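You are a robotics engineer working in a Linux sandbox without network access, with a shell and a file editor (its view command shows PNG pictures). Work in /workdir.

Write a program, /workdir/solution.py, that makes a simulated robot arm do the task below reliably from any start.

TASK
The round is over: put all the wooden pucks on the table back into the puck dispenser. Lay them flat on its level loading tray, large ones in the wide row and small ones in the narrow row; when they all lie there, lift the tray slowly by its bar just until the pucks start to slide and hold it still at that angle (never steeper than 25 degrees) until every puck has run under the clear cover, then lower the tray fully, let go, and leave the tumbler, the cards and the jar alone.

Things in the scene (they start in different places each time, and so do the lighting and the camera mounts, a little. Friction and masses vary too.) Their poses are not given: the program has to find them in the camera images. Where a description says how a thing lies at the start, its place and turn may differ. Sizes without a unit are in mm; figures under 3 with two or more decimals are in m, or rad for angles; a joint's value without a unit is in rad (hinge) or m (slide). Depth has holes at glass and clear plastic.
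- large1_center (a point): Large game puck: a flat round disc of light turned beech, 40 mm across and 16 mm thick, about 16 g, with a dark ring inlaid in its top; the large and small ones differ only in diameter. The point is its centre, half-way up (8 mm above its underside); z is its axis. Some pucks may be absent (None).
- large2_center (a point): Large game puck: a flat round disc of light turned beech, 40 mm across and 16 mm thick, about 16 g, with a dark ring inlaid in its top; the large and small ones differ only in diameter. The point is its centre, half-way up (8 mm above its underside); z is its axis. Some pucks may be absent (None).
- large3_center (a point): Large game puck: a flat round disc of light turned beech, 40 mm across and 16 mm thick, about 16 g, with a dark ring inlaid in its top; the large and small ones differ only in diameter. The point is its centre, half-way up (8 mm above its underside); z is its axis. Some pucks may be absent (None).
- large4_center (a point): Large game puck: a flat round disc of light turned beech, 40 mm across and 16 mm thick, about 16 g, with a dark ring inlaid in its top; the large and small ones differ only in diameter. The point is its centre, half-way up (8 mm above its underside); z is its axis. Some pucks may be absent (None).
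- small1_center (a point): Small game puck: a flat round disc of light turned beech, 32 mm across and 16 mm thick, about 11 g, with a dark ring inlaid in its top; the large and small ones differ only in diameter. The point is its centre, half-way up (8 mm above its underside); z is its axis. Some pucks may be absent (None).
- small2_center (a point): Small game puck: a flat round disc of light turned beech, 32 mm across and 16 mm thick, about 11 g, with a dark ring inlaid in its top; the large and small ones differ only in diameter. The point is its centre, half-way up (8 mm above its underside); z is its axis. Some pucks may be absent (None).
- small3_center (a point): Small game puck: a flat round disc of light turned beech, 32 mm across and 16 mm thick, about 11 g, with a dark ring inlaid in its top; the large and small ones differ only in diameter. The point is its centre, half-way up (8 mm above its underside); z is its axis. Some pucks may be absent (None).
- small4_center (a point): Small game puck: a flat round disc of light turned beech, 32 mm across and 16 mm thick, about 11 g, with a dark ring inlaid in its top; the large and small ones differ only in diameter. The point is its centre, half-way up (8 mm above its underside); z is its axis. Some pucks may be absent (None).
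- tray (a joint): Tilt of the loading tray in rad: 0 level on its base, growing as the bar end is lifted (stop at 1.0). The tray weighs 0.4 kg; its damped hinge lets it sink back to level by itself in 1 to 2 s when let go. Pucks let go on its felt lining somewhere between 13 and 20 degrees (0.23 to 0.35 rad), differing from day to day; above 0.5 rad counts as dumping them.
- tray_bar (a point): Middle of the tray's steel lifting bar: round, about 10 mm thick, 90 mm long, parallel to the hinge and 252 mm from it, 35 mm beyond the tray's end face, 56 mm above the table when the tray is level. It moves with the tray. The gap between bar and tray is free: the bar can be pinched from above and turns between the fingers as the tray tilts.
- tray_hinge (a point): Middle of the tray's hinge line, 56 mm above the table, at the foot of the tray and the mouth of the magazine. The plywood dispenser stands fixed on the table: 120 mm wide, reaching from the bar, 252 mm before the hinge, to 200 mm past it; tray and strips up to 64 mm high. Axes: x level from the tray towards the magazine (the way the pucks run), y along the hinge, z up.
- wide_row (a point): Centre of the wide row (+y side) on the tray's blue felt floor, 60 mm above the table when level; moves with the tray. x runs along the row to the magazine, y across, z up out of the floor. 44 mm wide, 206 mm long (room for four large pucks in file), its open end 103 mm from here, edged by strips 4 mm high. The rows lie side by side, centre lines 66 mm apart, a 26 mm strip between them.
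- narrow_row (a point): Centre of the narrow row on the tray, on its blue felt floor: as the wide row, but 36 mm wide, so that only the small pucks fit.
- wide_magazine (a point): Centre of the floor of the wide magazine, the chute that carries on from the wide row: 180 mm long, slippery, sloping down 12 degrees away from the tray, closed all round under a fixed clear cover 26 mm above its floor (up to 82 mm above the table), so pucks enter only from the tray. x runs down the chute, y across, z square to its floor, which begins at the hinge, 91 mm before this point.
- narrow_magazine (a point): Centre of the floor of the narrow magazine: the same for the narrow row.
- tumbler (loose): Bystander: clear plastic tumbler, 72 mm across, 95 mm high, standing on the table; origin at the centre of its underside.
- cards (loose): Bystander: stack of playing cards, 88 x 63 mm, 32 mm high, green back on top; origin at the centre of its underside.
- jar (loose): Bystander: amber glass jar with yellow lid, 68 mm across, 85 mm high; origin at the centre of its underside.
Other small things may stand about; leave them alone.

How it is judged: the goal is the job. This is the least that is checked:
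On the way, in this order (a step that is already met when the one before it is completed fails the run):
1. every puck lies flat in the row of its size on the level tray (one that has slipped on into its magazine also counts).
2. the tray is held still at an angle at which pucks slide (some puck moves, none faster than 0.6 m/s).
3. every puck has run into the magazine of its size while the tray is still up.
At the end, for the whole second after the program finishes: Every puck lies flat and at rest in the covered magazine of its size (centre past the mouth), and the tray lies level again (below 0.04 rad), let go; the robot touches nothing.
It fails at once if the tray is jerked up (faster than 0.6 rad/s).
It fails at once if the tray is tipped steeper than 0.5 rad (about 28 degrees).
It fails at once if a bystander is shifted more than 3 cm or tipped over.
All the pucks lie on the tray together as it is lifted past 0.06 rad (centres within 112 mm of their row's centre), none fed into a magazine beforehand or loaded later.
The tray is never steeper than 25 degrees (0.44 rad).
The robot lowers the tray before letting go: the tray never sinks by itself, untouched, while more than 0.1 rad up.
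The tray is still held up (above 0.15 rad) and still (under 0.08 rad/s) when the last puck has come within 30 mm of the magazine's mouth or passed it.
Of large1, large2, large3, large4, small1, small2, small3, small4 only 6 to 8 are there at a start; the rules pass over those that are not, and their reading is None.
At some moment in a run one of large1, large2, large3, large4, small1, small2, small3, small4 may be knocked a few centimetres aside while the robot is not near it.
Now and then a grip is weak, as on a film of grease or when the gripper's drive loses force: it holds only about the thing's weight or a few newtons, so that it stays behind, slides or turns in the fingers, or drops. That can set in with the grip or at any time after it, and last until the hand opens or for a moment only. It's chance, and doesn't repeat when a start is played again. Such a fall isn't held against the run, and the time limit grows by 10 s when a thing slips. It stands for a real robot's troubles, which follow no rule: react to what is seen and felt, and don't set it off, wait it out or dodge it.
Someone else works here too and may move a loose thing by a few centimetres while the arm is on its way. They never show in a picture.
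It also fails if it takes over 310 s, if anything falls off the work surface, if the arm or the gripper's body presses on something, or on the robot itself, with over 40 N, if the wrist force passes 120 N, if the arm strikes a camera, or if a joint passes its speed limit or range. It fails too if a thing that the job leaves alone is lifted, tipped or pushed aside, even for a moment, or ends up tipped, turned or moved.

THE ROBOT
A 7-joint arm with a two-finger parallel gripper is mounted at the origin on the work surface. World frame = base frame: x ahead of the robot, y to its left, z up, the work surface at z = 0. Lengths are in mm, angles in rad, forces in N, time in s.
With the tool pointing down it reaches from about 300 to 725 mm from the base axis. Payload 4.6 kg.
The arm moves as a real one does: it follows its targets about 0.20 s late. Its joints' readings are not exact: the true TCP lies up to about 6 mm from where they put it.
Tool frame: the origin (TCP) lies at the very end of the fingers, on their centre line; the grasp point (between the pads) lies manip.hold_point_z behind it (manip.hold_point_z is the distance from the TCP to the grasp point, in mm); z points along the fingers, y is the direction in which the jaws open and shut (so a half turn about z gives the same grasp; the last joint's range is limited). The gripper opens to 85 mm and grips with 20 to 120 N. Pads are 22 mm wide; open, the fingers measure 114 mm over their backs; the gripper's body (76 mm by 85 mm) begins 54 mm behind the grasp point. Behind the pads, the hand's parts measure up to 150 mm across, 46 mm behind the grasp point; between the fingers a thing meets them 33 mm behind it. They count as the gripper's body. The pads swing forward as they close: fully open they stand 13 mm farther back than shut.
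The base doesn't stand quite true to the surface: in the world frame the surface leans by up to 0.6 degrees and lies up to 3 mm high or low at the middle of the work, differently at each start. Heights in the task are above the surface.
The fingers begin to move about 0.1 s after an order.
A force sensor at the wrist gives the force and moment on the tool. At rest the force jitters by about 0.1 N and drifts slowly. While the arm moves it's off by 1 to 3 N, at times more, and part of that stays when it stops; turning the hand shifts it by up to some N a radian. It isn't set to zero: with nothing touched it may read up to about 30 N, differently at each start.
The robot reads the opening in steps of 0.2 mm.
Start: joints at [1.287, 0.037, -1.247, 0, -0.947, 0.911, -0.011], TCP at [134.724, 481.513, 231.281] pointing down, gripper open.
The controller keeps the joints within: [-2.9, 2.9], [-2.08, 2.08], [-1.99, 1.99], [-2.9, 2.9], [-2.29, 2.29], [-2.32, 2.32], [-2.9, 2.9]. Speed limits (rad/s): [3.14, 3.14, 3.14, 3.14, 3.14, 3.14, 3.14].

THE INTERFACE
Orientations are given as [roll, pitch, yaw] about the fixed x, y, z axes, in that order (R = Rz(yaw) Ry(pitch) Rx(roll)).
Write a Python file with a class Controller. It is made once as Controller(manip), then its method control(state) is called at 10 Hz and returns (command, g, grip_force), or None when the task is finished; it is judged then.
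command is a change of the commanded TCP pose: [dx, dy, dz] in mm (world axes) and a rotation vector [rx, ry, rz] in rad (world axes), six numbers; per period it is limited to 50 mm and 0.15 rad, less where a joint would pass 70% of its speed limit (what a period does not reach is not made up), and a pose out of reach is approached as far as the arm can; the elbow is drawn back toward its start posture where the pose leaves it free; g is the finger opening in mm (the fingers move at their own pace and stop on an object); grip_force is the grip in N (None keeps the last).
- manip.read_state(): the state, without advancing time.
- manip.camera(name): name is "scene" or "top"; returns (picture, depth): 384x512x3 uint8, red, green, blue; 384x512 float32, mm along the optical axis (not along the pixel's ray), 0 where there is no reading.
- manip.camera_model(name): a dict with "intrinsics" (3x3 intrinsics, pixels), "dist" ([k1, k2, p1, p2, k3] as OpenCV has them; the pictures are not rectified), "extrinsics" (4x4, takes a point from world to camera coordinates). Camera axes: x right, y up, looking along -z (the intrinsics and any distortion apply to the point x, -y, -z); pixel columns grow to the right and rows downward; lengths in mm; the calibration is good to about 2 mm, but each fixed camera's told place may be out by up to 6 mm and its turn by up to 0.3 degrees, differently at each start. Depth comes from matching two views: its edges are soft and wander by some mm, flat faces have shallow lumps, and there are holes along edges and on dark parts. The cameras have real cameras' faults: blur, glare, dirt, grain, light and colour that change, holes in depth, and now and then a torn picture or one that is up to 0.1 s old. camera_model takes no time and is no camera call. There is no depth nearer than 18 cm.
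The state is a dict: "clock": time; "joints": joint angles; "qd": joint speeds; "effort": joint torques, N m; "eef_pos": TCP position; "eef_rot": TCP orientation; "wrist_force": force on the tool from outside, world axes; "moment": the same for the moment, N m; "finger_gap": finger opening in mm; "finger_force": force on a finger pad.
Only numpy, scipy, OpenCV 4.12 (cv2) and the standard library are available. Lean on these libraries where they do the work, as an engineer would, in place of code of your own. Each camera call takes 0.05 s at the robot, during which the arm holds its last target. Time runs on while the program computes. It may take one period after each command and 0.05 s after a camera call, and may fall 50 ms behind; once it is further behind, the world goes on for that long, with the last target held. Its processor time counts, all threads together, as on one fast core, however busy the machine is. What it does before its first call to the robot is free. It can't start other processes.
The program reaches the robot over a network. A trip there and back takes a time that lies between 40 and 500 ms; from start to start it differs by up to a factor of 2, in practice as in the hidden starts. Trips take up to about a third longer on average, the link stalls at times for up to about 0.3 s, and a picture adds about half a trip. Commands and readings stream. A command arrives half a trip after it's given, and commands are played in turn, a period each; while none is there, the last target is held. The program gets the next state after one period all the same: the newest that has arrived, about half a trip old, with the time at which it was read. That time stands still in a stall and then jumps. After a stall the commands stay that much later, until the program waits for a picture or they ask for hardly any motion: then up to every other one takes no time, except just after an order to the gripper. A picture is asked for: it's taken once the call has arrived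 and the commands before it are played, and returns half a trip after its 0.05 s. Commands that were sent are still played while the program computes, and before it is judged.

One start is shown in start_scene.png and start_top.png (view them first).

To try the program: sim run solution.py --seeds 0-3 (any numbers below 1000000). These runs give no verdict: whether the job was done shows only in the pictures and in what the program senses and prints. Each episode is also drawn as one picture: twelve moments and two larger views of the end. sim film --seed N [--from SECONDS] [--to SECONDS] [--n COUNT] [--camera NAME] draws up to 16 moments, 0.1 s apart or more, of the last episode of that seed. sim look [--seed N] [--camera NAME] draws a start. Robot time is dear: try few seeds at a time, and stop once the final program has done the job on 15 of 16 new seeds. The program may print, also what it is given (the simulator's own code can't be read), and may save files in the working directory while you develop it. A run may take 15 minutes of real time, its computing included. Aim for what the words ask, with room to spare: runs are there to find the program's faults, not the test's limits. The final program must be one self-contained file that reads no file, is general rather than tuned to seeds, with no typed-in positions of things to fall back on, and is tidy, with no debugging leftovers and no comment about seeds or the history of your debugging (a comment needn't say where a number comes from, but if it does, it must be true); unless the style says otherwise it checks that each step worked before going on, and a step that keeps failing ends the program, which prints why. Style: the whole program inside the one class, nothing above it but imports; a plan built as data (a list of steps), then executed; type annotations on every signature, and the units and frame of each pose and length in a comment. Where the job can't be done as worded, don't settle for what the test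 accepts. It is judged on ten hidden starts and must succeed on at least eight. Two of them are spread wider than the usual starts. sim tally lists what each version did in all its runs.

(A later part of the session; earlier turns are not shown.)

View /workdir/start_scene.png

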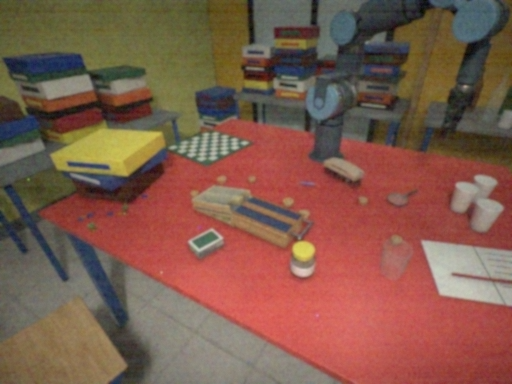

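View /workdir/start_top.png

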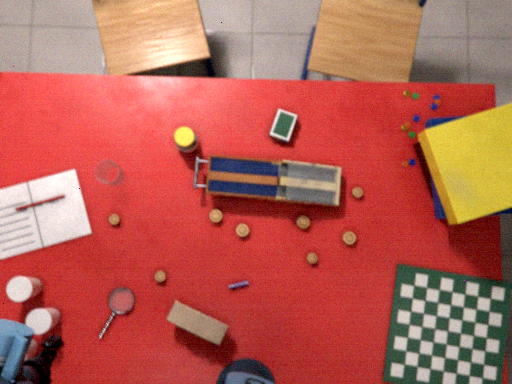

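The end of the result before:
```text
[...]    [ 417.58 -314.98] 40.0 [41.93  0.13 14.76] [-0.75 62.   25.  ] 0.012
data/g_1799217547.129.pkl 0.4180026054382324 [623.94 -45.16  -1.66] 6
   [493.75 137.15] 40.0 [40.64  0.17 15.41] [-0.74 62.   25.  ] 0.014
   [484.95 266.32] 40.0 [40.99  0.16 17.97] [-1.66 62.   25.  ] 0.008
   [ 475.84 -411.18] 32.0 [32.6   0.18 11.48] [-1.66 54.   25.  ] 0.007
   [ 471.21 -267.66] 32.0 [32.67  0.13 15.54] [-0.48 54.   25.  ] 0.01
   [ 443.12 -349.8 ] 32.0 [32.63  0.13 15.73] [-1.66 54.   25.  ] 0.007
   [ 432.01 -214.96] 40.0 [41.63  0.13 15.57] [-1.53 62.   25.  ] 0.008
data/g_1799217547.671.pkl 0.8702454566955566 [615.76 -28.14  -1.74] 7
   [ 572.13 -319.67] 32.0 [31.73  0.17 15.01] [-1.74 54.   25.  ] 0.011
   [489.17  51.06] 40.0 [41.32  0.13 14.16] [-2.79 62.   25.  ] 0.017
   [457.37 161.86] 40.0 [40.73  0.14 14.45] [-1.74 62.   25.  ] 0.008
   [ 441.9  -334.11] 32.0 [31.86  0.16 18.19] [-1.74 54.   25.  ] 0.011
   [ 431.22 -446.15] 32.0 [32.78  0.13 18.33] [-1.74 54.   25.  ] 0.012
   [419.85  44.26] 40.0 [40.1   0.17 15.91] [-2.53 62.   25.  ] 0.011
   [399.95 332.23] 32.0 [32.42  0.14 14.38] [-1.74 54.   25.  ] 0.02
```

```bash
cd /workdir; cat > dev/tail.py <<'E'

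import pickle, time
np.set_printoptions(precision=2, suppress=True, linewidth=200)
Base = Controller
class Spy:
    def __init__(s, m, c): s.m=m; s.c=c
    def camera_model(s,n): return s.m.camera_model(n)
    def camera(s,n):
        r=s.m.camera(n); s.c.rec['pics'].append((s.c.state['clock'],n,s.c.tilt,r[0],r[1].astype(np.float16))); return r
class Controller(Base):
    def __init__(s, m):
        s.rec={'pics':[],'log':[]}; s.name=f'/workdir/data/r_{int(time.time()*1000)%10**9}.pkl'; print(s.name); s.fake=[]
        super().__init__(Spy(m,s))
    def P(s,*a): print(f"{s.state['clock']:.1f}",*a)
    def control(s, st):
        try: r=super().control(st)
        except Exception:
            import traceback; print(traceback.format_exc()); r=None
        s.rec['log'].append((st,s.target.copy(),s.opening,s.tilt))
        if r is None or st['clock']>305:
            for k in ('models','table','tray_seen','tray_arm','floor_z','total'): s.rec[k]=getattr(s,k)
            pickle.dump(s.rec,open(s.name,'wb')); return None
        return r
    def _feel_tray(s):
        yield from super()._feel_tray()
        s.P('tray',s.tray_seen,'arm-seen',(s.tray_arm-s.tray_seen)*[1,1,1000],'floor',s.floor_z*[1000,1000,1],'cam slope',s.table[:2]@s._axes(s.tray_seen[2])[0]*1000,'shift',round(s.table_shift,1))
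    def _creep(s,d,way,*a):
        r=yield from super()._creep(d,way,*a)
        if VERBOSE: s.P('  creep',d,round(way,1),r)
        return r
    def _pick(s):
        yield from super()._pick()
        s.P('picked',s.source['xy'],s.source['size'],s.source['top'],'gap',round(s.state['finger_gap'],1),'shift',round(s.table_shift,1))
    def _place(s):
        yield from super()._place()
        l=s._to_tray(s.tray_arm,s.target[:2])
        s.P('placed',l,'excess',round(s.target[2]-25-(s._floor_z(l)+s.held[1]-s._tip_rise(s.held[0])),1))
        s.fake.append({'xy':s._from_tray(s.tray_seen,l),'top':76.0,'size':s.held[0]})
    def _read_scene(s,*a):
        super()._read_scene(*a)
        s.P('  seen',len(s.pucks),[(int(p['size']),*map(float,s._to_tray(s.tray_seen,p['xy']).round(1)))+((p['top'],) if p['top']!=76 else ()) for p in s.pucks if p['top']>20])
E
cat > dev/extra.py <<'E'
    def _tray_pucks(s,*a): return list(s.fake) if not s.poured else []
    def _watch_rows(s):
        s.manip.camera('top'); s.manip.camera('scene'); s.P('tilt',round(s.tilt,3),s.state['wrist_force']-s.unloaded,s.state['finger_gap'])
VERBOSE=True
E
cat solution.py dev/tail.py dev/extra.py > dev/run.py; sim run dev/run.py --seeds 2
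```

```text
seed 2: ran (36.93 s, 0.73 s of it while the program computed)
  peaks (forces smoothed over 0.04 s; joint_speed as a share of its limit): {'wrist_N': 15.3, 'joint_speed': 0.22}
  printed:
    /workdir/data/r_218154676.pkl
    0.3   seen 7 []
    12.2   creep [ 0.  0. -1.] 30.0 [687.8   78.32  56.14]
    14.4   creep [ 0.99 -0.17  0.  ] 31.0 [695.55  77.16  57.49]
    16.7   creep [-0.99  0.17 -0.  ] 8.0 [665.31  82.47  57.91]
    20.4   creep [ 0.17  0.99 -0.  ] 35.0 [684.05 100.85  57.96]
    23.4   creep [ 0.  0. -1.] 10.0 [659.21 -47.24  55.43]
    25.1   creep [ 0.99 -0.17  0.  ] 31.0 [674.66 -49.69  56.8 ]
    27.5   creep [-0.99  0.17 -0.  ] 8.0 [644.37 -44.43  57.3 ]
    27.5 tray [627.68 -92.26  -1.74] arm-seen [-6.73  1.83  2.48] floor [-5.52  3.54 55.05] cam slope -8.396122492760524 shift -12.0
    34.5   creep [ 0.  0. -1.] 31.0 [500.72 374.1   -7.33]
    Traceback (most recent call last):
      File "/workdir/dev/run.py", line 705, in control
        try: r=super().control(st)
               ~~~~~~~~~~~~~~~^^^^
      File "/workdir/dev/run.py", line 118, in control
        command = next(self.routine, None)
      File "/workdir/dev/run.py", line 107, in _execute
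        yield from action()
      File "/workdir/dev/run.py", line 721, in _pick
        yield from super()._pick()
      File "/workdir/dev/run.py", line 230, in _pick
        self.pucks.remove(puck)
        ~~~~~~~~~~~~~~~~~^^^^^^
    ValueError: The truth value of an array with more than one element is ambiguous. Use a.any() or a.all()
seed 2 drawn, picture: /workdir/pics/film_8_2.png
1 run
```

```bash
cd /workdir; sed -i 's/self.pucks.remove(puck)/self.pucks = [p for p in self.pucks if p is not puck]/; s/TIP_THICKNESS = 11.0, 7.5/TIP_THICKNESS = 11.0, 6.7/' solution.py
cat solution.py dev/tail.py dev/extra.py > dev/run.py; sim run dev/run.py --seeds 2
```

```text
seed 2: stopped at 213.05 s: the force at the wrist passed 120 N (213.05 s, 0.78 s of it while the program computed)
  peaks (forces smoothed over 0.04 s; joint_speed as a share of its limit): {'wrist_N': 120.7, 'joint_speed': 0.42}; upsets: ['small4 knocked at 55.0 s', 'large1 was moved 19 mm at 86.0 s']
  printed:
    /workdir/data/r_218216962.pkl
    0.1   seen 7 []
    12.0   creep [ 0.  0. -1.] 30.0 [687.75  78.23  56.05]
    14.2   creep [ 0.99 -0.16  0.  ] 32.6 [695.54  77.07  57.43]
    16.3   creep [-0.99  0.16 -0.  ] 8.0 [665.26  82.33  57.97]
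    20.1   creep [ 0.16  0.99 -0.  ] 35.0 [684.09 101.01  58.02]
    23.0   creep [ 0.  0. -1.] 10.0 [659.19 -47.37  55.22]
    24.7   creep [ 0.99 -0.16  0.  ] 32.6 [674.62 -49.82  56.56]
    26.9   creep [-0.99  0.16 -0.  ] 8.0 [644.37 -44.57  57.08]
    26.9 tray [627.77 -92.39  -1.74] arm-seen [-6.8   2.11  1.97] floor [-6.46  3.64 54.79] cam slope -8.571111061545906 shift -12.1
    34.4   creep [ 0.  0. -1.] 31.0 [501.07 374.33  -7.32]
    36.0 picked [508.7  372.29] 40.0 16.0 gap 38.0 shift -11.4
    42.3   creep [ 0.  0. -1.] 28.0 [681.38  84.48  62.02]
    43.1 placed [-182.   31.] excess 1.2
    45.6   seen 7 [(40, -182.0, 31.0)]
    52.8   creep [ 0.  0. -1.] 31.0 [508.13  -7.62  -9.25]
    54.4 picked [514.98  -9.72] 40.0 16.0 gap 37.8 shift -10.6
    61.4   creep [ 0.  0. -1.] 28.0 [673.64  37.05  61.89]
    62.2 placed [-134.   31.] excess 1.4
    64.7   seen 7 [(40, -182.0, 31.0), (40, -134.0, 31.0)]
    71.8   creep [ 0.  0. -1.] 31.0 [459.13 -71.68  -9.44]
    73.4 picked [465.86 -73.62] 40.0 16.0 gap 37.8 shift -9.9
    79.7   creep [ 0.  0. -1.] 28.0 [665.83 -10.32  61.71]
    80.5 placed [-86.  31.] excess 1.5
    83.1   seen 7 [(40, -182.0, 31.0), (40, -134.0, 31.0), (40, -86.0, 31.0)]
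    88.8   creep [ 0.  0. -1.] 31.0 [ 502.37 -316.9     3.63]
    89 s, lay every puck in its row: a finger came down on something
    92.4   seen 7 [(40, -182.0, 31.0), (40, -134.0, 31.0), (40, -86.0, 31.0)]
    101.0   creep [ 0.  0. -1.] 31.0 [ 520.06 -326.33  -11.83]
    102.6 picked [ 526.27 -328.41] 40.0 16.0 gap 37.8 shift -9.9
    109.1   creep [ 0.  0. -1.] 28.0 [657.96 -57.7   61.36]
    109.9 placed [-38.  31.] excess 1.5
    112.6   seen 7 [(40, -182.0, 31.0), (40, -134.0, 31.0), (40, -86.0, 31.0), (40, -38.0, 31.0)]
    119.7   creep [ 0.  0. -1.] 31.0 [440.71  69.08  -6.78]
    121.3 picked [447.71  67.18] 32.0 16.0 gap 29.8 shift -9.7
    127.0   creep [ 0.  0. -1.] 28.0 [617.01  99.13  63.18]
    127.8 placed [-186.  -35.] excess 1.7
    130.0   seen 7 [(40, -182.0, 31.0), (40, -134.0, 31.0), (40, -86.0, 31.0), (40, -38.0, 31.0), (32, -186.0, -35.0)]
    137.7   creep [ 0.  0. -1.] 31.0 [ 403.18 -201.45   -8.64]
    139.3 picked [ 409.67 -203.28] 32.0 16.0 gap 29.8 shift -9.3
    145.6   creep [ 0.  0. -1.] 28.0 [609.13  51.79  62.91]
    146.4 placed [-138.  -35.] excess 1.8
    148.7   seen 7 [(40, -182.0, 31.0), (40, -134.0, 31.0), (40, -86.0, 31.0), (40, -38.0, 31.0), (32, -186.0, -35.0), (32, -138.0, -35.0)]
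    158.4   creep [ 0.  0. -1.] 31.0 [ 612.06 -349.8   -10.61]
    160.0 picked [ 618.22 -352.07] 32.0 16.0 gap 29.8 shift -10.1
    165.6   creep [ 0.  0. -1.] 28.0 [601.3    4.42  68.37]
    166.8   creep [ 0.  0. -1.] 17.6 [602.73   4.38  68.48]
    168.0   creep [ 0.  0. -1.] 17.7 [599.79   4.57  68.48]
    169.2   creep [ 0.  0. -1.] 17.7 [601.41   4.58  68.47]
    170.0 placed [-90. -35.] excess 7.7
    172.4   seen 7 [(40, -182.0, 31.0), (40, -134.0, 31.0), (40, -86.0, 31.0), (40, -38.0, 31.0), (32, -186.0, -35.0), (32, -138.0, -35.0), (32, -90.0, -35.0)]
    179.2   creep [ 0.  0. -1.] 27.0 None
    183.1 tilt 0.198 [  1.41 -10.6   -6.64] 9.454
    184.1 tilt 0.206 [  1.8  -10.71  -6.23] 9.454
    185.2 tilt 0.214 [  1.62 -10.65  -6.16] 9.454
    186.2 tilt 0.222 [  0.6  -11.4   -4.91] 9.454
    187.2 tilt 0.23 [  0.53 -11.21  -5.  ] 9.454
    188.2 tilt 0.238 [  0.68 -11.07  -5.12] 9.454
    189.3 tilt 0.246 [  0.46 -10.85  -5.57] 9.454
    190.3 tilt 0.254 [  0.84 -10.79  -5.66] 9.454
    191.3 tilt 0.262 [  0.71 -10.54  -5.81] 9.454
    192.3 tilt 0.27 [  0.88 -10.22  -6.19] 9.454
    193.4 tilt 0.278 [  0.82 -10.25  -6.09] 9.454
    194.4 tilt 0.286 [  0.54 -10.21  -6.41] 9.454
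    195.4 tilt 0.294 [ 0.76 -9.85 -6.44] 9.454
    196.4 tilt 0.302 [  1.25 -10.04  -6.8 ] 9.454
    197.5 tilt 0.31 [ 1.19 -9.65 -7.03] 9.454
    198.5 tilt 0.318 [  1.1  -10.09  -7.06] 9.454
    199.5 tilt 0.326 [ 1.27 -9.82 -7.15] 9.454
    200.6 tilt 0.334 [  1.26 -10.04  -7.03] 9.454
    201.6 tilt 0.342 [ 1.36 -9.83 -7.6 ] 9.454
    202.6 tilt 0.35 [  1.64 -10.1   -7.52] 9.454
    203.6 tilt 0.358 [  1.77 -10.14  -7.83] 9.454
    204.7 tilt 0.366 [  1.53 -10.13  -7.72] 9.454
    212 s, run the pucks into the magazines: the arm cannot reach its target
seed 2 drawn, picture: /workdir/pics/film_9_2.png
1 run
```

View /workdir/pics/film_9_2.png

```bash
cd /workdir; ls data; sim film --seed 2 --from 178 --to 213 --camera top
```

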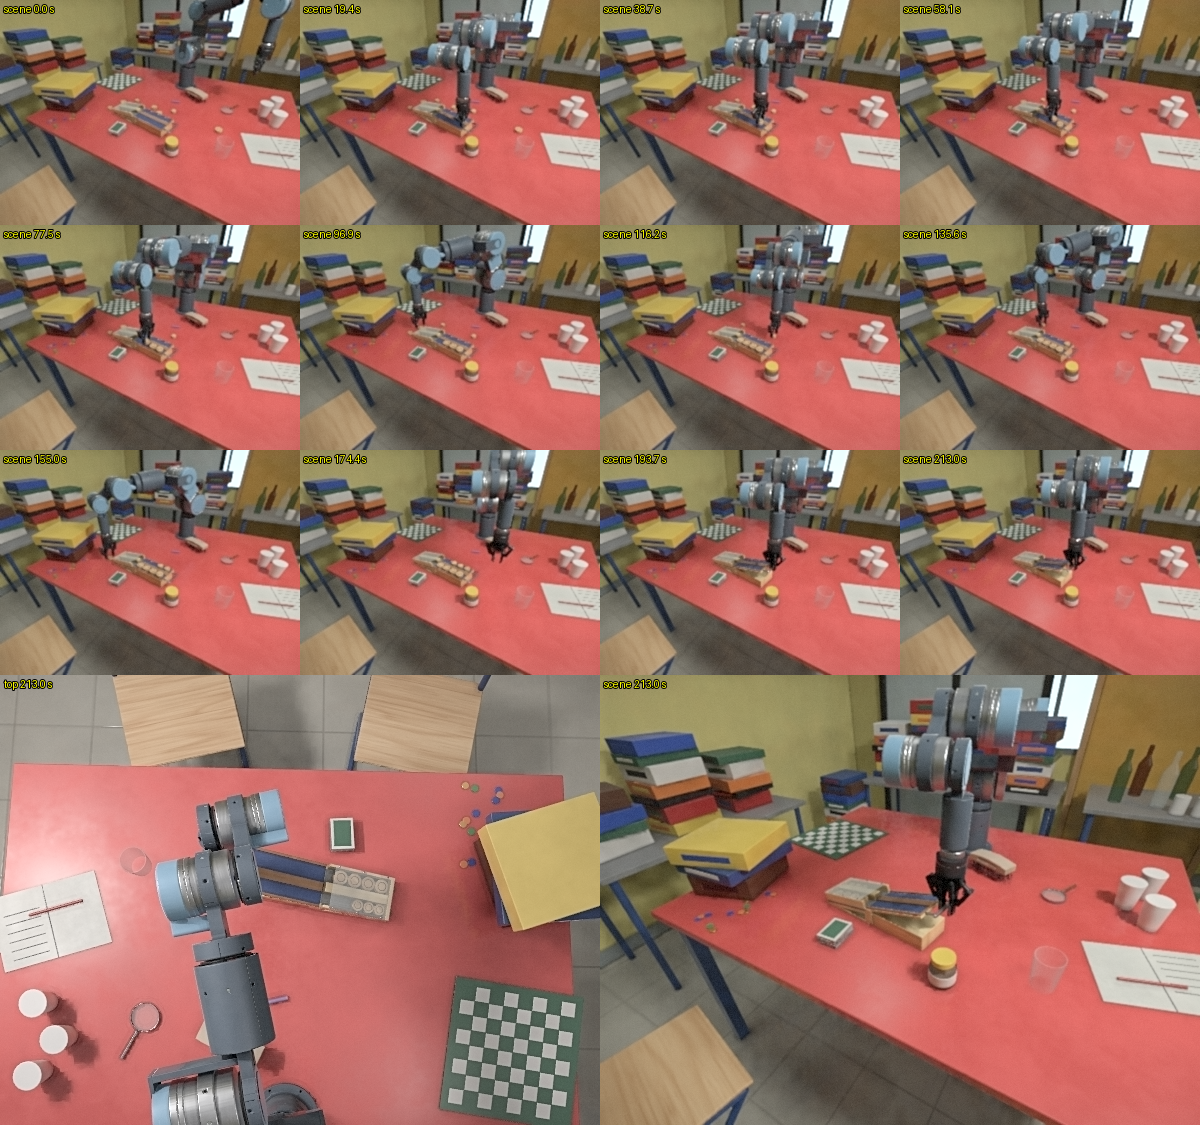

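```text
dyn.pkl
dynim.pkl
g_1799217534.037.pkl
g_1799217534.463.pkl
g_1799217534.955.pkl
g_1799217535.303.pkl
g_1799217547.129.pkl
g_1799217547.671.pkl
r_218154676.pkl
picture: /workdir/pics/part_0_2.png
```

```bash
cd /workdir; sim film --seed 2 --from 204 --to 213.1 --camera scene
```

View /workdir/pics/part_0_2.png

```text
picture: /workdir/pics/part_1_2.png
```

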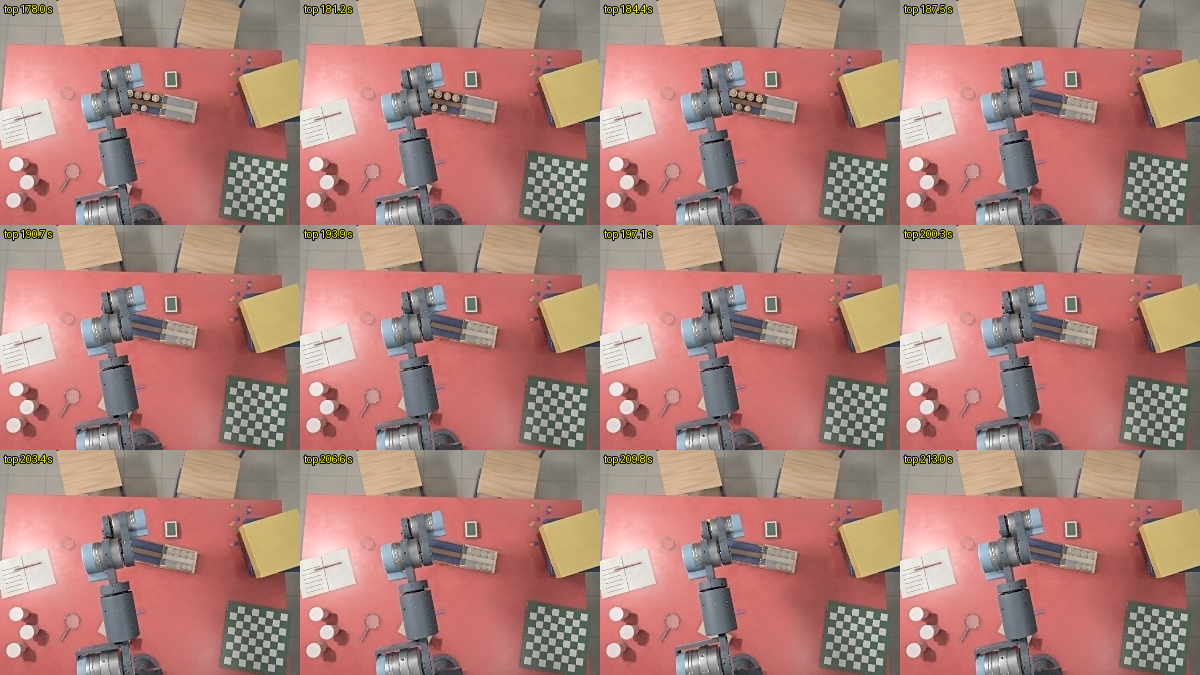

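View /workdir/pics/part_1_2.png

```bash
cd /workdir; cat > dev/lg.py <<'E'
import pickle,sys,numpy as np
np.set_printoptions(precision=2,suppress=True,linewidth=200)
r=pickle.load(open(sys.argv[1],'rb'));a,b=map(float,sys.argv[2:4]);k=int(sys.argv[4]) if len(sys.argv)>4 else 1
f0=r['log'][0][0]['wrist_force']
for st,t,o,tilt in r['log'][::k]:
    if a<=st['clock']<=b: print(f"{st['clock']:.2f}",t,st['eef_pos']-t[:3],st['wrist_force']-f0,o,round(st['finger_gap'],1),round(st['finger_force'],1),round(tilt,3))
E
python3 dev/lg.py data/r_218154676.pkl 0 37 2
```

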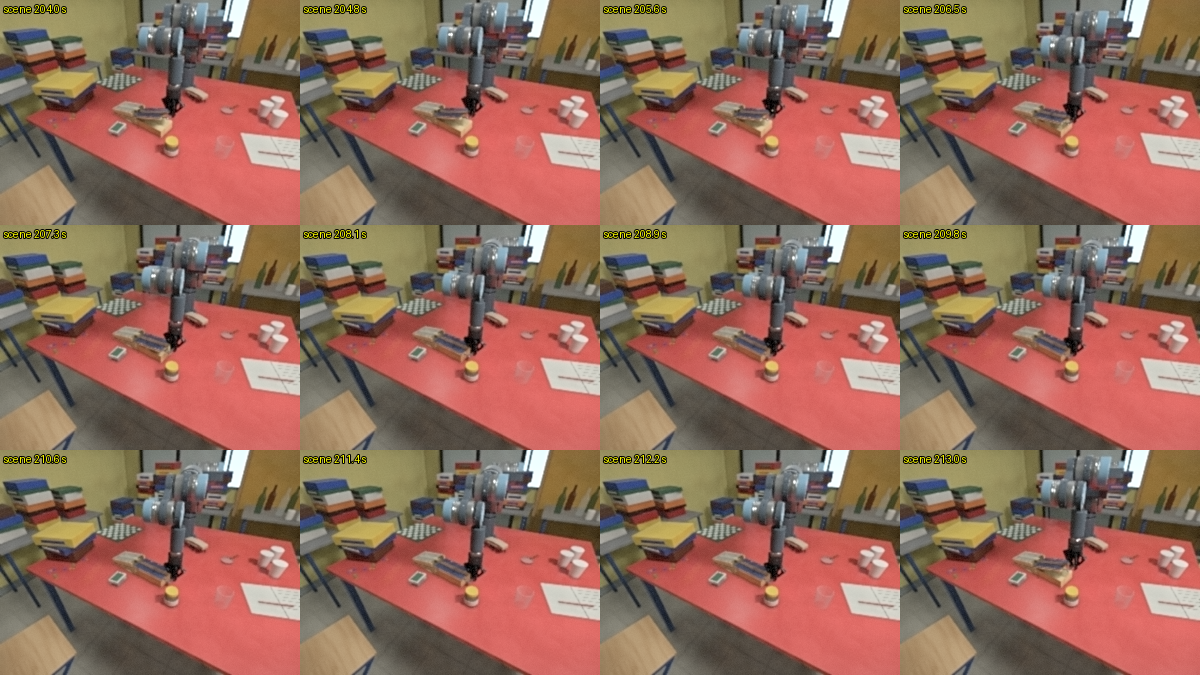

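```text
0.28 [142.84 481.61 229.95   1.3 ] [-8.21 -0.27  1.16] [0. 0. 0.] 0.0 85.4 0.0 0.0
1.48 [184.44 480.84 224.16   1.31] [-48.03   0.3    6.73] [-0.28 -0.28 -0.81] 0.0 78.7 0.0 0.0
1.68 [252.37 472.   214.9    1.32] [-93.39   9.91  13.04] [-0.41  0.11 -0.25] 0.0 50.4 0.0 0.0
1.88 [320.81 453.46 205.65   1.33] [-109.92   25.28   15.12] [-0.3  -0.4   0.79] 0.0 18.9 0.0 0.0
2.08 [388.38 424.97 196.39   1.34] [-111.63   41.79   15.41] [ 0.83  0.1  -1.16] 0.0 0.0 0.0 0.0
2.27 [453.63 386.48 187.13   1.35] [-108.88   58.32   15.44] [ 1.09 -0.3  -0.09] 0.0 0.0 0.0 0.0
2.48 [515.11 338.15 177.87   1.36] [-103.49   74.69   15.44] [-0.72 -0.2  -0.21] 0.0 0.0 0.0 0.0
2.67 [571.34 280.36 168.61   1.37] [-95.61  90.53  15.43] [-0.75  0.58 -1.06] 0.0 0.0 0.0 0.0
2.88 [620.91 213.69 159.35   1.39] [-85.36 105.52  15.44] [-0.39  0.75 -0.5 ] 0.0 0.0 0.0 0.0
3.08 [662.48 138.95 150.09   1.4 ] [-72.86 119.32  15.43] [ 0.11  0.27 -0.43] 0.0 0.0 0.0 0.0
3.27 [683.83  88.56 144.3    1.4 ] [-47.26 100.12  11.96] [ 0.49  0.12 -1.46] 0.0 0.0 0.0 0.0
3.48 [687.64  78.17 136.59   1.4 ] [-17.6   44.32  11.5 ] [-0.27 -0.63 -0.52] 0.0 0.0 0.0 0.0
3.67 [687.64  78.17 103.81   1.4 ] [-3.15  8.53 38.66] [ 0.32 -1.78  0.67] 0.0 0.0 0.0 0.0
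3.88 [687.64  78.17  84.15   1.4 ] [ 0.15  1.89 40.78] [0.03 0.4  1.2 ] 0.0 0.0 0.0 0.0
4.08 [687.64  78.17  84.15   1.4 ] [-0.24  0.85 12.47] [ 1.07 -0.45 -1.1 ] 0.0 0.0 0.0 0.0
4.28 [687.64  78.17  84.15   1.4 ] [-0.02  0.42  2.14] [ 0.46  0.01 -0.17] 0.0 0.0 0.0 0.0
4.47 [687.64  78.17  84.15   1.4 ] [0.36 0.29 0.74] [0.24 0.15 0.08] 0.0 0.0 0.0 0.0
4.67 [687.64  78.17  84.15   1.4 ] [0.6  0.27 0.45] [ 0.42 -0.09  0.24] 0.0 0.0 0.0 0.0
4.88 [687.64  78.17  82.75   1.4 ] [0.14 0.22 1.5 ] [ 0.6  -0.25  0.01] 0.0 0.0 0.0 0.0
5.08 [687.64  78.17  82.09   1.4 ] [0.25 0.22 1.5 ] [ 0.35  0.08 -0.14] 0.0 0.0 0.0 0.0
5.28 [687.64  78.17  81.31   1.4 ] [0.15 0.22 1.5 ] [ 0.3  -0.21  0.11] 0.0 0.0 0.0 0.0
5.47 [687.64  78.17  80.48   1.4 ] [0.11 0.18 1.5 ] [ 0.39 -0.14  0.  ] 0.0 0.0 0.0 0.0
5.67 [687.64  78.17  79.69   1.4 ] [0.09 0.2  1.5 ] [ 0.17 -0.15 -0.02] 0.0 0.0 0.0 0.0
5.88 [687.64  78.17  78.87   1.4 ] [0.08 0.19 1.5 ] [ 0.26 -0.16  0.15] 0.0 0.0 0.0 0.0
6.08 [687.64  78.17  78.05   1.4 ] [0.08 0.21 1.5 ] [ 0.22 -0.18  0.29] 0.0 0.0 0.0 0.0
6.28 [687.64  78.17  77.26   1.4 ] [0.11 0.2  1.5 ] [ 0.32 -0.23 -0.09] 0.0 0.0 0.0 0.0
6.47 [687.64  78.17  76.46   1.4 ] [0.09 0.19 1.5 ] [ 0.31 -0.05  0.01] 0.0 0.0 0.0 0.0
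6.67 [687.64  78.17  75.65   1.4 ] [0.09 0.18 1.5 ] [ 0.21 -0.07 -0.24] 0.0 0.0 0.0 0.0
6.88 [687.64  78.17  74.87   1.4 ] [0.11 0.16 1.5 ] [ 0.33 -0.29  0.23] 0.0 0.0 0.0 0.0
7.08 [687.64  78.17  74.03   1.4 ] [0.08 0.12 1.5 ] [ 0.46  0.03 -0.05] 0.0 0.0 0.0 0.0
7.28 [687.64  78.17  73.24   1.4 ] [0.09 0.14 1.5 ] [ 0.24 -0.33  0.48] 0.0 0.0 0.0 0.0
7.47 [687.64  78.17  72.41   1.4 ] [0.09 0.15 1.5 ] [-0.   -0.2   0.05] 0.0 0.0 0.0 0.0
7.67 [687.64  78.17  71.6    1.4 ] [0.09 0.15 1.5 ] [ 0.29 -0.28  0.  ] 0.0 0.0 0.0 0.0
7.88 [687.64  78.17  70.8    1.4 ] [0.1  0.15 1.5 ] [ 0.06 -0.27 -0.09] 0.0 0.0 0.0 0.0
8.07 [687.64  78.17  70.     1.4 ] [0.11 0.16 1.5 ] [ 0.09 -0.02  0.3 ] 0.0 0.0 0.0 0.0
8.28 [687.64  78.17  69.18   1.4 ] [0.09 0.14 1.5 ] [ 0.19 -0.29 -0.04] 0.0 0.0 0.0 0.0
8.47 [687.64  78.17  68.36   1.4 ] [0.05 0.16 1.5 ] [ 0.57 -0.26 -0.03] 0.0 0.0 0.0 0.0
8.68 [687.64  78.17  67.56   1.4 ] [0.04 0.14 1.5 ] [0.46 0.03 0.05] 0.0 0.0 0.0 0.0
8.88 [687.64  78.17  66.72   1.4 ] [0.02 0.16 1.5 ] [ 0.48 -0.28 -0.25] 0.0 0.0 0.0 0.0
9.07 [687.64  78.17  65.9    1.4 ] [-0.02  0.16  1.5 ] [ 0.1  -0.14  0.06] 0.0 0.0 0.0 0.0
9.28 [687.64  78.17  65.08   1.4 ] [-0.04  0.14  1.5 ] [ 0.6  -0.25 -0.24] 0.0 0.0 0.0 0.0
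9.47 [687.64  78.17  64.25   1.4 ] [-0.08  0.13  1.5 ] [ 0.42 -0.14 -0.06] 0.0 0.0 0.0 0.0
9.68 [687.64  78.17  63.37   1.4 ] [-0.12  0.11  1.5 ] [0.14 0.13 0.12] 0.0 0.0 0.0 0.0
9.88 [687.64  78.17  62.56   1.4 ] [0.01 0.15 1.5 ] [ 0.17 -0.23 -0.21] 0.0 0.0 0.0 0.0
10.07 [687.64  78.17  61.74   1.4 ] [0.05 0.14 1.5 ] [ 0.19 -0.27 -0.17] 0.0 0.0 0.0 0.0
10.28 [687.64  78.17  60.95   1.4 ] [0.09 0.13 1.5 ] [ 0.36 -0.12 -0.36] 0.0 0.0 0.0 0.0
10.47 [687.64  78.17  60.1    1.4 ] [0.07 0.13 1.5 ] [ 0.26 -0.21 -0.43] 0.0 0.0 0.0 0.0
10.68 [687.64  78.17  59.32   1.4 ] [0.09 0.16 1.5 ] [ 0.62  0.01 -0.19] 0.0 0.0 0.0 0.0
10.88 [687.64  78.17  58.5    1.4 ] [0.09 0.15 1.5 ] [ 0.11 -0.26 -0.03] 0.0 0.0 0.0 0.0
11.07 [687.64  78.17  57.69   1.4 ] [0.08 0.14 1.5 ] [ 0.48 -0.18  0.06] 0.0 0.0 0.0 0.0
11.28 [687.64  78.17  56.9    1.4 ] [0.1  0.14 1.5 ] [0.17 0.11 0.29] 0.0 0.0 0.0 0.0
11.47 [687.64  78.17  56.08   1.4 ] [0.08 0.16 1.5 ] [ 0.03 -0.41  0.15] 0.0 0.0 0.0 0.0
11.68 [687.64  78.17  55.28   1.4 ] [0.09 0.13 1.5 ] [-0.04 -0.32 -0.01] 0.0 0.0 0.0 0.0
11.88 [687.64  78.17  54.46   1.4 ] [0.08 0.14 1.5 ] [ 0.55 -0.11  0.15] 0.0 0.0 0.0 0.0
12.07 [687.64  78.17  57.14   1.4 ] [ 0.16  0.15 -1.43] [-3.13 -0.77  9.78] 0.0 0.0 5.0 0.0
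12.28 [687.8   78.32  57.64   1.4 ] [ 0.   -0.02 -1.99] [-4.79 -1.11 13.57] 0.0 0.0 6.8 0.0
12.47 [687.8   78.32  57.64   1.4 ] [ 0.14  0.02 -1.28] [ 0.16 -0.28 -0.04] 0.0 0.0 0.0 0.0
12.68 [689.98  77.96  57.64   1.4 ] [-1.96  0.39 -0.4 ] [ 0.26 -0.14 -0.07] 0.0 0.0 0.0 0.0
12.88 [690.26  77.91  57.64   1.4 ] [-1.95  0.48  0.3 ] [ 0.17 -0.03  0.09] 0.0 0.0 0.0 0.0
13.07 [691.59  77.69  57.64   1.4 ] [-1.94  0.54  0.2 ] [ 0.42 -0.29  0.05] 0.0 0.0 0.0 0.0
13.28 [692.74  77.5   57.64   1.4 ] [-1.94  0.53  0.21] [0.27 0.25 0.12] 0.0 0.0 0.0 0.0
13.47 [693.96  77.29  57.64   1.4 ] [-1.95  0.48  0.19] [ 0.4  -0.14 -0.31] 0.0 0.0 0.0 0.0
13.68 [695.2   77.09  57.64   1.4 ] [-1.95  0.49  0.16] [ 0.35 -0.13 -0.1 ] 0.0 0.0 0.0 0.0
13.88 [696.42  76.88  57.64   1.4 ] [-1.95  0.49  0.18] [ 0.18 -0.06 -0.35] 0.0 0.0 0.0 0.0
14.07 [697.61  76.68  57.64   1.4 ] [-1.95  0.49  0.17] [-1.12  0.26  0.11] 0.0 -0.0 0.8 0.0
14.28 [694.54  77.2   57.64   1.4 ] [ 1.34 -0.09 -0.15] [-7.26  1.11  1.29] 0.0 -0.0 3.8 0.0
14.47 [689.61  78.05  57.61   1.4 ] [ 6.18 -0.97 -0.18] [-4.9   1.24 -1.24] 0.0 -0.0 2.6 0.0
14.68 [679.76  79.75  57.55   1.4 ] [14.22 -2.62  0.51] [ 0.57  0.2  -0.09] 0.0 0.0 0.0 0.0
14.88 [671.55  81.17  57.5    1.4 ] [14.5  -2.45  0.42] [ 0.37 -0.13 -0.37] 0.0 0.0 0.0 0.0
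15.07 [669.91  81.46  57.49   1.4 ] [ 6.86 -0.88  0.35] [ 0.23 -0.13 -0.01] 0.0 0.0 0.0 0.0
15.28 [669.91  81.46  57.49   1.4 ] [1.46 0.13 0.28] [-0.02 -0.06 -0.16] 0.0 0.0 0.0 0.0
15.47 [668.19  81.74  57.49   1.4 ] [ 2.03 -0.01  0.15] [ 0.2  -0.11  0.16] 0.0 0.0 0.0 0.0
15.68 [667.63  81.84  57.49   1.4 ] [ 2.   -0.15  0.13] [ 0.65  0.25 -0.01] 0.0 0.0 0.0 0.0
15.88 [666.31  82.06  57.49   1.4 ] [ 2.01 -0.14  0.17] [ 0.05  0.05 -0.05] 0.0 0.0 0.0 0.0
16.07 [665.13  82.26  57.49   1.4 ] [ 2.   -0.15  0.16] [ 0.25  0.1  -0.  ] 0.0 0.0 0.0 0.0
16.27 [664.    82.45  57.49   1.4 ] [ 2.   -0.15  0.18] [ 0.25 -0.43 -0.08] 0.0 0.0 0.0 0.0
16.48 [663.15  82.59  57.49   1.4 ] [ 2.01 -0.11  0.26] [ 2.86 -0.56 -0.69] 0.0 -0.0 1.2 0.0
16.68 [671.2   82.63  57.54   1.4 ] [-6.24 -0.11  0.5 ] [ 7.69 -1.45 -1.6 ] 0.0 -0.0 3.8 0.0
16.88 [681.09  83.76  57.64   1.4 ] [-15.4   -1.15  -0.08] [-0.42 -0.48  0.08] 0.0 -0.0 0.0 0.0
17.07 [681.09  83.76  57.64   1.4 ] [-6.39 -0.1  -0.04] [0.75 0.29 0.08] 0.0 0.0 0.0 0.0
17.27 [681.09  83.76  57.64   1.4 ] [-1.07  0.16 -0.01] [ 0.26 -0.03 -0.12] 0.0 0.0 0.0 0.0
17.48 [681.43  85.8   57.64   1.4 ] [-0.48 -1.96  0.16] [ 0.28 -0.26 -0.36] 0.0 0.0 0.0 0.0
17.68 [681.55  86.49  57.64   1.4 ] [-0.07 -2.02  0.2 ] [ 0.15 -0.1  -0.26] 0.0 0.0 0.0 0.0
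17.88 [681.74  87.63  57.64   1.4 ] [-0.16 -2.    0.19] [ 0.2  -0.13 -0.15] 0.0 0.0 0.0 0.0
18.07 [681.96  88.98  57.64   1.4 ] [-0.24 -1.99  0.18] [ 0.37 -0.07 -0.02] 0.0 0.0 0.0 0.0
18.27 [682.18  90.28  57.64   1.4 ] [-0.27 -1.98  0.18] [0.47 0.13 0.05] 0.0 0.0 0.0 0.0
18.48 [682.4   91.57  57.64   1.4 ] [-0.26 -1.98  0.18] [ 0.24  0.11 -0.37] 0.0 0.0 0.0 0.0
18.68 [682.62  92.9   57.64   1.4 ] [-0.29 -1.98  0.15] [ 0.3  -0.36 -0.07] 0.0 0.0 0.0 0.0
18.88 [682.84  94.21  57.64   1.4 ] [-0.26 -1.98  0.17] [ 0.19 -0.1  -0.34] 0.0 0.0 0.0 0.0
19.07 [683.06  95.52  57.64   1.4 ] [-0.28 -1.98  0.15] [-0.   -0.26 -0.4 ] 0.0 0.0 0.0 0.0
19.27 [683.28  96.83  57.64   1.4 ] [-0.3  -1.98  0.15] [ 0.21 -0.46 -0.2 ] 0.0 0.0 0.0 0.0
19.48 [683.5   98.15  57.64   1.4 ] [-0.28 -1.98  0.17] [ 0.32 -0.14 -0.09] 0.0 0.0 0.0 0.0
19.68 [683.71  99.44  57.64   1.4 ] [-0.28 -1.98  0.16] [ 0.15 -0.3  -0.23] 0.0 0.0 0.0 0.0
19.88 [683.93 100.75  57.64   1.4 ] [-0.26 -1.98  0.18] [ 0.14  0.03 -0.16] 0.0 0.0 0.0 0.0
20.07 [684.15 102.06  57.64   1.4 ] [-0.27 -1.98  0.19] [ 0.37 -0.26 -0.19] 0.0 0.0 0.0 0.0
20.27 [683.79  99.88  57.64   1.4 ] [0.3  1.21 0.32] [-0.78 -5.25  3.  ] 0.0 -0.0 3.0 0.0
20.48 [682.42  91.7   64.08   1.4 ] [ 1.81  9.76 -5.95] [-1.61 -8.28  5.19] 0.0 -0.0 4.9 0.0
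20.68 [675.57  50.78  63.78   1.4 ] [ 8.51 48.6  -1.94] [ 0.57  1.06 -0.16] 0.0 0.0 0.0 0.0
20.88 [667.35   1.69  63.42   1.4 ] [12.89 74.79  0.71] [0.15 0.17 0.05] 0.0 0.0 0.0 0.0
21.07 [660.5  -39.23  63.12   1.4 ] [12.61 71.48  0.86] [0.85 0.79 0.59] 0.0 0.0 0.0 0.0
21.27 [659.13 -47.41  58.56   1.4 ] [ 6.19 33.17  5.17] [-0.33  1.21 -0.31] 0.0 0.0 0.0 0.0
21.48 [659.13 -47.41  58.56   1.4 ] [1.49 6.45 3.81] [ 0.17 -0.7   0.09] 0.0 0.0 0.0 0.0
21.68 [659.13 -47.41  58.56   1.4 ] [0.24 1.44 0.66] [ 0.18 -0.22 -0.01] 0.0 0.0 0.0 0.0
21.88 [659.13 -47.41  58.56   1.4 ] [0.15 0.73 0.24] [ 0.58 -0.33  0.21] 0.0 0.0 0.0 0.0
22.07 [659.13 -47.41  57.26   1.4 ] [0.14 0.45 1.5 ] [ 0.49 -0.28 -0.23] 0.0 0.0 0.0 0.0
22.27 [659.13 -47.41  56.74   1.4 ] [0.13 0.3  1.5 ] [ 0.19 -0.24  0.32] 0.0 0.0 0.0 0.0
22.48 [659.13 -47.41  56.19   1.4 ] [0.09 0.27 1.5 ] [ 0.25 -0.14  0.07] 0.0 0.0 0.0 0.0
22.68 [659.13 -47.41  55.36   1.4 ] [-0.07  0.26  1.5 ] [ 0.45 -0.28 -0.1 ] 0.0 0.0 0.0 0.0
22.88 [659.13 -47.41  54.51   1.4 ] [-0.13  0.28  1.5 ] [ 0.07  0.13 -0.12] 0.0 0.0 0.0 0.0
23.07 [659.13 -47.41  53.71   1.4 ] [0.01 0.2  1.5 ] [ 0.21 -0.01 -0.05] 0.0 0.0 0.0 0.0
23.27 [659.13 -47.41  56.43   1.4 ] [ 0.08  0.17 -1.47] [-3.74  0.04 10.79] 0.0 0.0 5.4 0.0
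23.48 [670.06 -49.06  56.93   1.4 ] [-10.83   1.82  -1.99] [-5.18  0.33 12.59] 0.0 0.0 6.3 0.0
23.68 [670.06 -49.06  56.93   1.4 ] [-3.61  0.73 -1.07] [0.8  0.21 0.12] 0.0 0.0 0.0 0.0
23.88 [671.42 -49.28  56.93   1.4 ] [-1.95  0.47 -0.27] [ 0.2  -0.27 -0.01] 0.0 0.0 0.0 0.0
24.07 [672.29 -49.43  56.93   1.4 ] [-1.94  0.52  0.07] [ 0.21 -0.23 -0.05] 0.0 0.0 0.0 0.0
24.24 [673.47 -49.63  56.93   1.4 ] [-1.94  0.51  0.14] [0.25 0.01 0.05] 0.0 0.0 0.0 0.0
24.48 [674.81 -49.85  56.93   1.4 ] [-1.94  0.54  0.16] [ 0.24 -0.25  0.14] 0.0 0.0 0.0 0.0
24.68 [676.02 -50.05  56.93   1.4 ] [-1.94  0.51  0.17] [ 0.2  -0.37 -0.03] 0.0 0.0 0.0 0.0
24.88 [676.79 -50.18  56.93   1.4 ] [-1.95  0.47  0.06] [-2.85  0.4   0.7 ] 0.0 -0.0 1.6 0.0
25.07 [672.01 -49.37  56.92   1.4 ] [ 3.   -0.41 -0.27] [-8.35  1.25  1.8 ] 0.0 -0.0 4.3 0.0
25.27 [663.79 -47.95  56.88   1.4 ] [10.94 -1.81  0.16] [-1.   -0.02 -0.38] 0.0 -0.0 0.6 0.0
25.48 [653.94 -46.25  56.83   1.4 ] [15.85 -3.09  0.46] [-0.28 -0.35  0.14] 0.0 0.0 0.0 0.0
25.68 [649.01 -45.4   56.8    1.4 ] [11.74 -2.24  0.38] [ 0.47 -0.16  0.11] 0.0 0.0 0.0 0.0
25.88 [649.01 -45.4   56.8    1.4 ] [ 3.69 -0.6   0.32] [ 0.29 -0.34 -0.22] 0.0 0.0 0.0 0.0
26.07 [649.01 -45.4   56.8    1.4 ] [0.72 0.01 0.24] [ 0.22 -0.32  0.01] 0.0 0.0 0.0 0.0
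26.27 [647.22 -45.09  56.8    1.4 ] [ 2.   -0.19  0.14] [ 0.24 -0.21  0.  ] 0.0 0.0 0.0 0.0
26.48 [646.03 -44.89  56.8    1.4 ] [ 2.   -0.18  0.16] [ 0.56 -0.3  -0.23] 0.0 0.0 0.0 0.0
26.68 [645.01 -44.72  56.8    1.4 ] [ 2.   -0.18  0.16] [ 0.42 -0.23 -0.18] 0.0 0.0 0.0 0.0
26.88 [643.82 -44.53  56.8    1.4 ] [ 2.   -0.16  0.17] [ 0.18 -0.34 -0.15] 0.0 0.0 0.0 0.0
27.07 [642.7  -44.34  56.8    1.4 ] [ 2.   -0.19  0.18] [ 0.24 -0.11 -0.22] 0.0 0.0 0.0 0.0
27.27 [642.16 -44.25  56.8    1.4 ] [ 2.   -0.15  0.36] [ 4.4  -0.94 -0.92] 0.0 -0.0 2.1 0.0
27.48 [645.32 -44.78  65.22   1.4 ] [-1.31  0.43 -7.78] [ 8.57 -1.6  -1.96] 62.0 -0.0 4.2 0.0
27.68 [645.32 -44.78 107.27   1.4 ] [  0.6    0.29 -48.3 ] [10.78 -1.7   8.57] 62.0 5.7 4.2 0.0
27.88 [645.32 -44.78 132.51   1.4 ] [ -0.77   0.4  -53.35] [-0.49 -0.77 -1.08] 62.0 35.7 0.0 0.0
28.07 [645.23 -13.43 132.51   1.4 ] [  0.86 -31.07 -16.65] [ 0.04 -0.18  1.  ] 62.0 61.8 0.0 0.0
28.27 [639.14  59.14 132.51   1.4 ] [  6.6  -93.07  -2.56] [ 0.32 -1.62  0.73] 62.0 61.9 0.0 0.0
28.48 [622.28 140.13 132.51   1.4 ] [  21.89 -128.42    0.34] [ 1.61 -0.41 -0.  ] 62.0 61.9 0.0 0.0
28.68 [595.28 217.78 132.51   1.4 ] [  39.52 -131.74    0.66] [ 2.49 -0.5  -0.28] 62.0 61.9 0.0 0.0
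28.88 [558.7  290.83 132.51   1.4 ] [  56.23 -125.69    0.73] [ 0.55  0.86 -0.58] 62.0 61.9 0.0 0.0
29.07 [519.41 350.06 132.51   1.4 ] [  65.48 -108.72    0.74] [ 1.9  -1.12 -0.47] 62.0 61.9 0.0 0.0
29.27 [500.64 373.91 132.51   1.4 ] [ 45.93 -62.94   0.75] [ 0.31 -0.64 -0.45] 62.0 61.9 0.0 0.0
29.48 [500.64 373.91 108.7    1.4 ] [ 14.02 -17.38  24.59] [1.11 0.65 0.08] 62.0 61.9 0.0 0.0
29.68 [500.64 373.91  61.1    1.4 ] [ 2.08 -2.6  63.9 ] [-0.68 -0.02  1.14] 62.0 61.9 0.0 0.0
29.88 [500.64 373.91  21.43   1.4 ] [ 0.93 -0.39 69.98] [-0.09 -1.13  0.17] 62.0 61.9 0.0 0.0
30.07 [500.64 373.91  13.49   1.4 ] [ 0.35 -0.33 33.84] [ 0.47 -1.21 -1.3 ] 62.0 61.9 0.0 0.0
30.27 [500.64 373.91  13.49   1.4 ] [-0.   -0.22  6.93] [ 0.05 -0.45 -0.5 ] 62.0 61.9 0.0 0.0
30.48 [500.64 373.91  13.49   1.4 ] [0.27 0.19 1.49] [ 0.02 -0.32 -0.07] 62.0 61.9 0.0 0.0
30.68 [500.64 373.91  11.56   1.4 ] [0.21 0.26 2.5 ] [ 0.13  0.06 -0.03] 62.0 61.9 0.0 0.0
30.88 [500.64 373.91  10.93   1.4 ] [0.19 0.21 2.5 ] [ 0.15 -0.16  0.07] 62.0 61.9 0.0 0.0
31.07 [500.64 373.91   9.29   1.4 ] [0.08 0.13 2.5 ] [ 0.28 -0.21 -0.24] 62.0 61.9 0.0 0.0
31.27 [500.64 373.91   7.95   1.4 ] [0.11 0.13 2.5 ] [ 0.43 -0.26 -0.2 ] 62.0 61.9 0.0 0.0
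31.48 [500.64 373.91   6.59   1.4 ] [0.1  0.14 2.5 ] [ 0.14  0.09 -0.12] 62.0 61.9 0.0 0.0
31.68 [500.64 373.91   5.18   1.4 ] [0.1  0.14 2.5 ] [0.19 0.   0.33] 62.0 61.9 0.0 0.0
31.88 [500.64 373.91   3.8    1.4 ] [0.1  0.15 2.5 ] [-0.03 -0.11 -0.37] 62.0 61.9 0.0 0.0
32.08 [500.64 373.91   2.41   1.4 ] [0.1  0.14 2.5 ] [ 0.25 -0.01 -0.1 ] 62.0 61.9 0.0 0.0
32.27 [500.64 373.91   1.02   1.4 ] [0.1  0.16 2.5 ] [ 0.25  0.01 -0.16] 62.0 61.9 0.0 0.0
32.48 [500.64 373.91  -0.34   1.4 ] [0.11 0.14 2.5 ] [ 0.15 -0.01  0.1 ] 62.0 61.9 0.0 0.0
32.67 [500.64 373.91  -1.73   1.4 ] [0.11 0.14 2.5 ] [ 0.2  -0.01 -0.13] 62.0 61.9 0.0 0.0
32.88 [500.64 373.91  -3.12   1.4 ] [0.05 0.17 2.5 ] [-0.07 -0.24 -0.13] 62.0 61.9 0.0 0.0
33.08 [500.64 373.91  -4.51   1.4 ] [0.07 0.18 2.5 ] [ 0.12 -0.25  0.07] 62.0 61.9 0.0 0.0
33.27 [500.64 373.91  -5.9    1.4 ] [0.07 0.18 2.5 ] [ 0.18 -0.2  -0.27] 62.0 61.9 0.0 0.0
33.48 [500.64 373.91  -6.01   1.4 ] [0.08 0.19 1.25] [ 0.24 -0.08  0.08] 62.0 61.9 0.0 0.0
33.67 [500.64 373.91  -6.85   1.4 ] [0.06 0.19 1.25] [ 0.12 -0.18 -0.27] 62.0 61.9 0.0 0.0
33.88 [500.64 373.91  -7.47   1.4 ] [0.09 0.19 1.25] [ 0.02 -0.    0.05] 62.0 61.9 0.0 0.0
34.08 [500.64 373.91  -8.09   1.4 ] [0.08 0.18 1.25] [ 0.34 -0.09  0.14] 62.0 61.9 0.0 0.0
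34.27 [500.64 373.91  -8.73   1.4 ] [0.1  0.19 1.25] [ 0.32 -0.03 -0.21] 62.0 61.9 0.0 0.0
34.48 [500.64 373.91   3.41   1.4 ] [  0.09   0.2  -11.06] [-2.1  -1.97 11.25] 62.0 61.9 5.7 0.0
34.67 [500.64 373.91   3.41   1.4 ] [ 0.17  0.26 -9.66] [ 0.42 -0.09 -0.8 ] 62.0 61.9 0.0 0.0
34.88 [500.64 373.91   3.41   1.4 ] [ 0.19  0.27 -1.85] [ 0.15 -0.2   0.41] 62.0 61.9 0.0 0.0
35.08 [500.64 373.91   3.41   1.4 ] [ 0.07  0.16 -0.33] [ 0.29 -0.33 -0.36] 0.0 61.9 0.0 0.0
35.27 [500.64 373.91   3.41   1.4 ] [0.06 0.18 0.01] [ 0.27 -0.05 -0.42] 0.0 41.4 0.0 0.0
35.48 [500.64 373.91   3.41   1.4 ] [0.18 0.27 0.41] [ 0.18 -0.09 -0.46] 0.0 38.0 40.1 0.0
```

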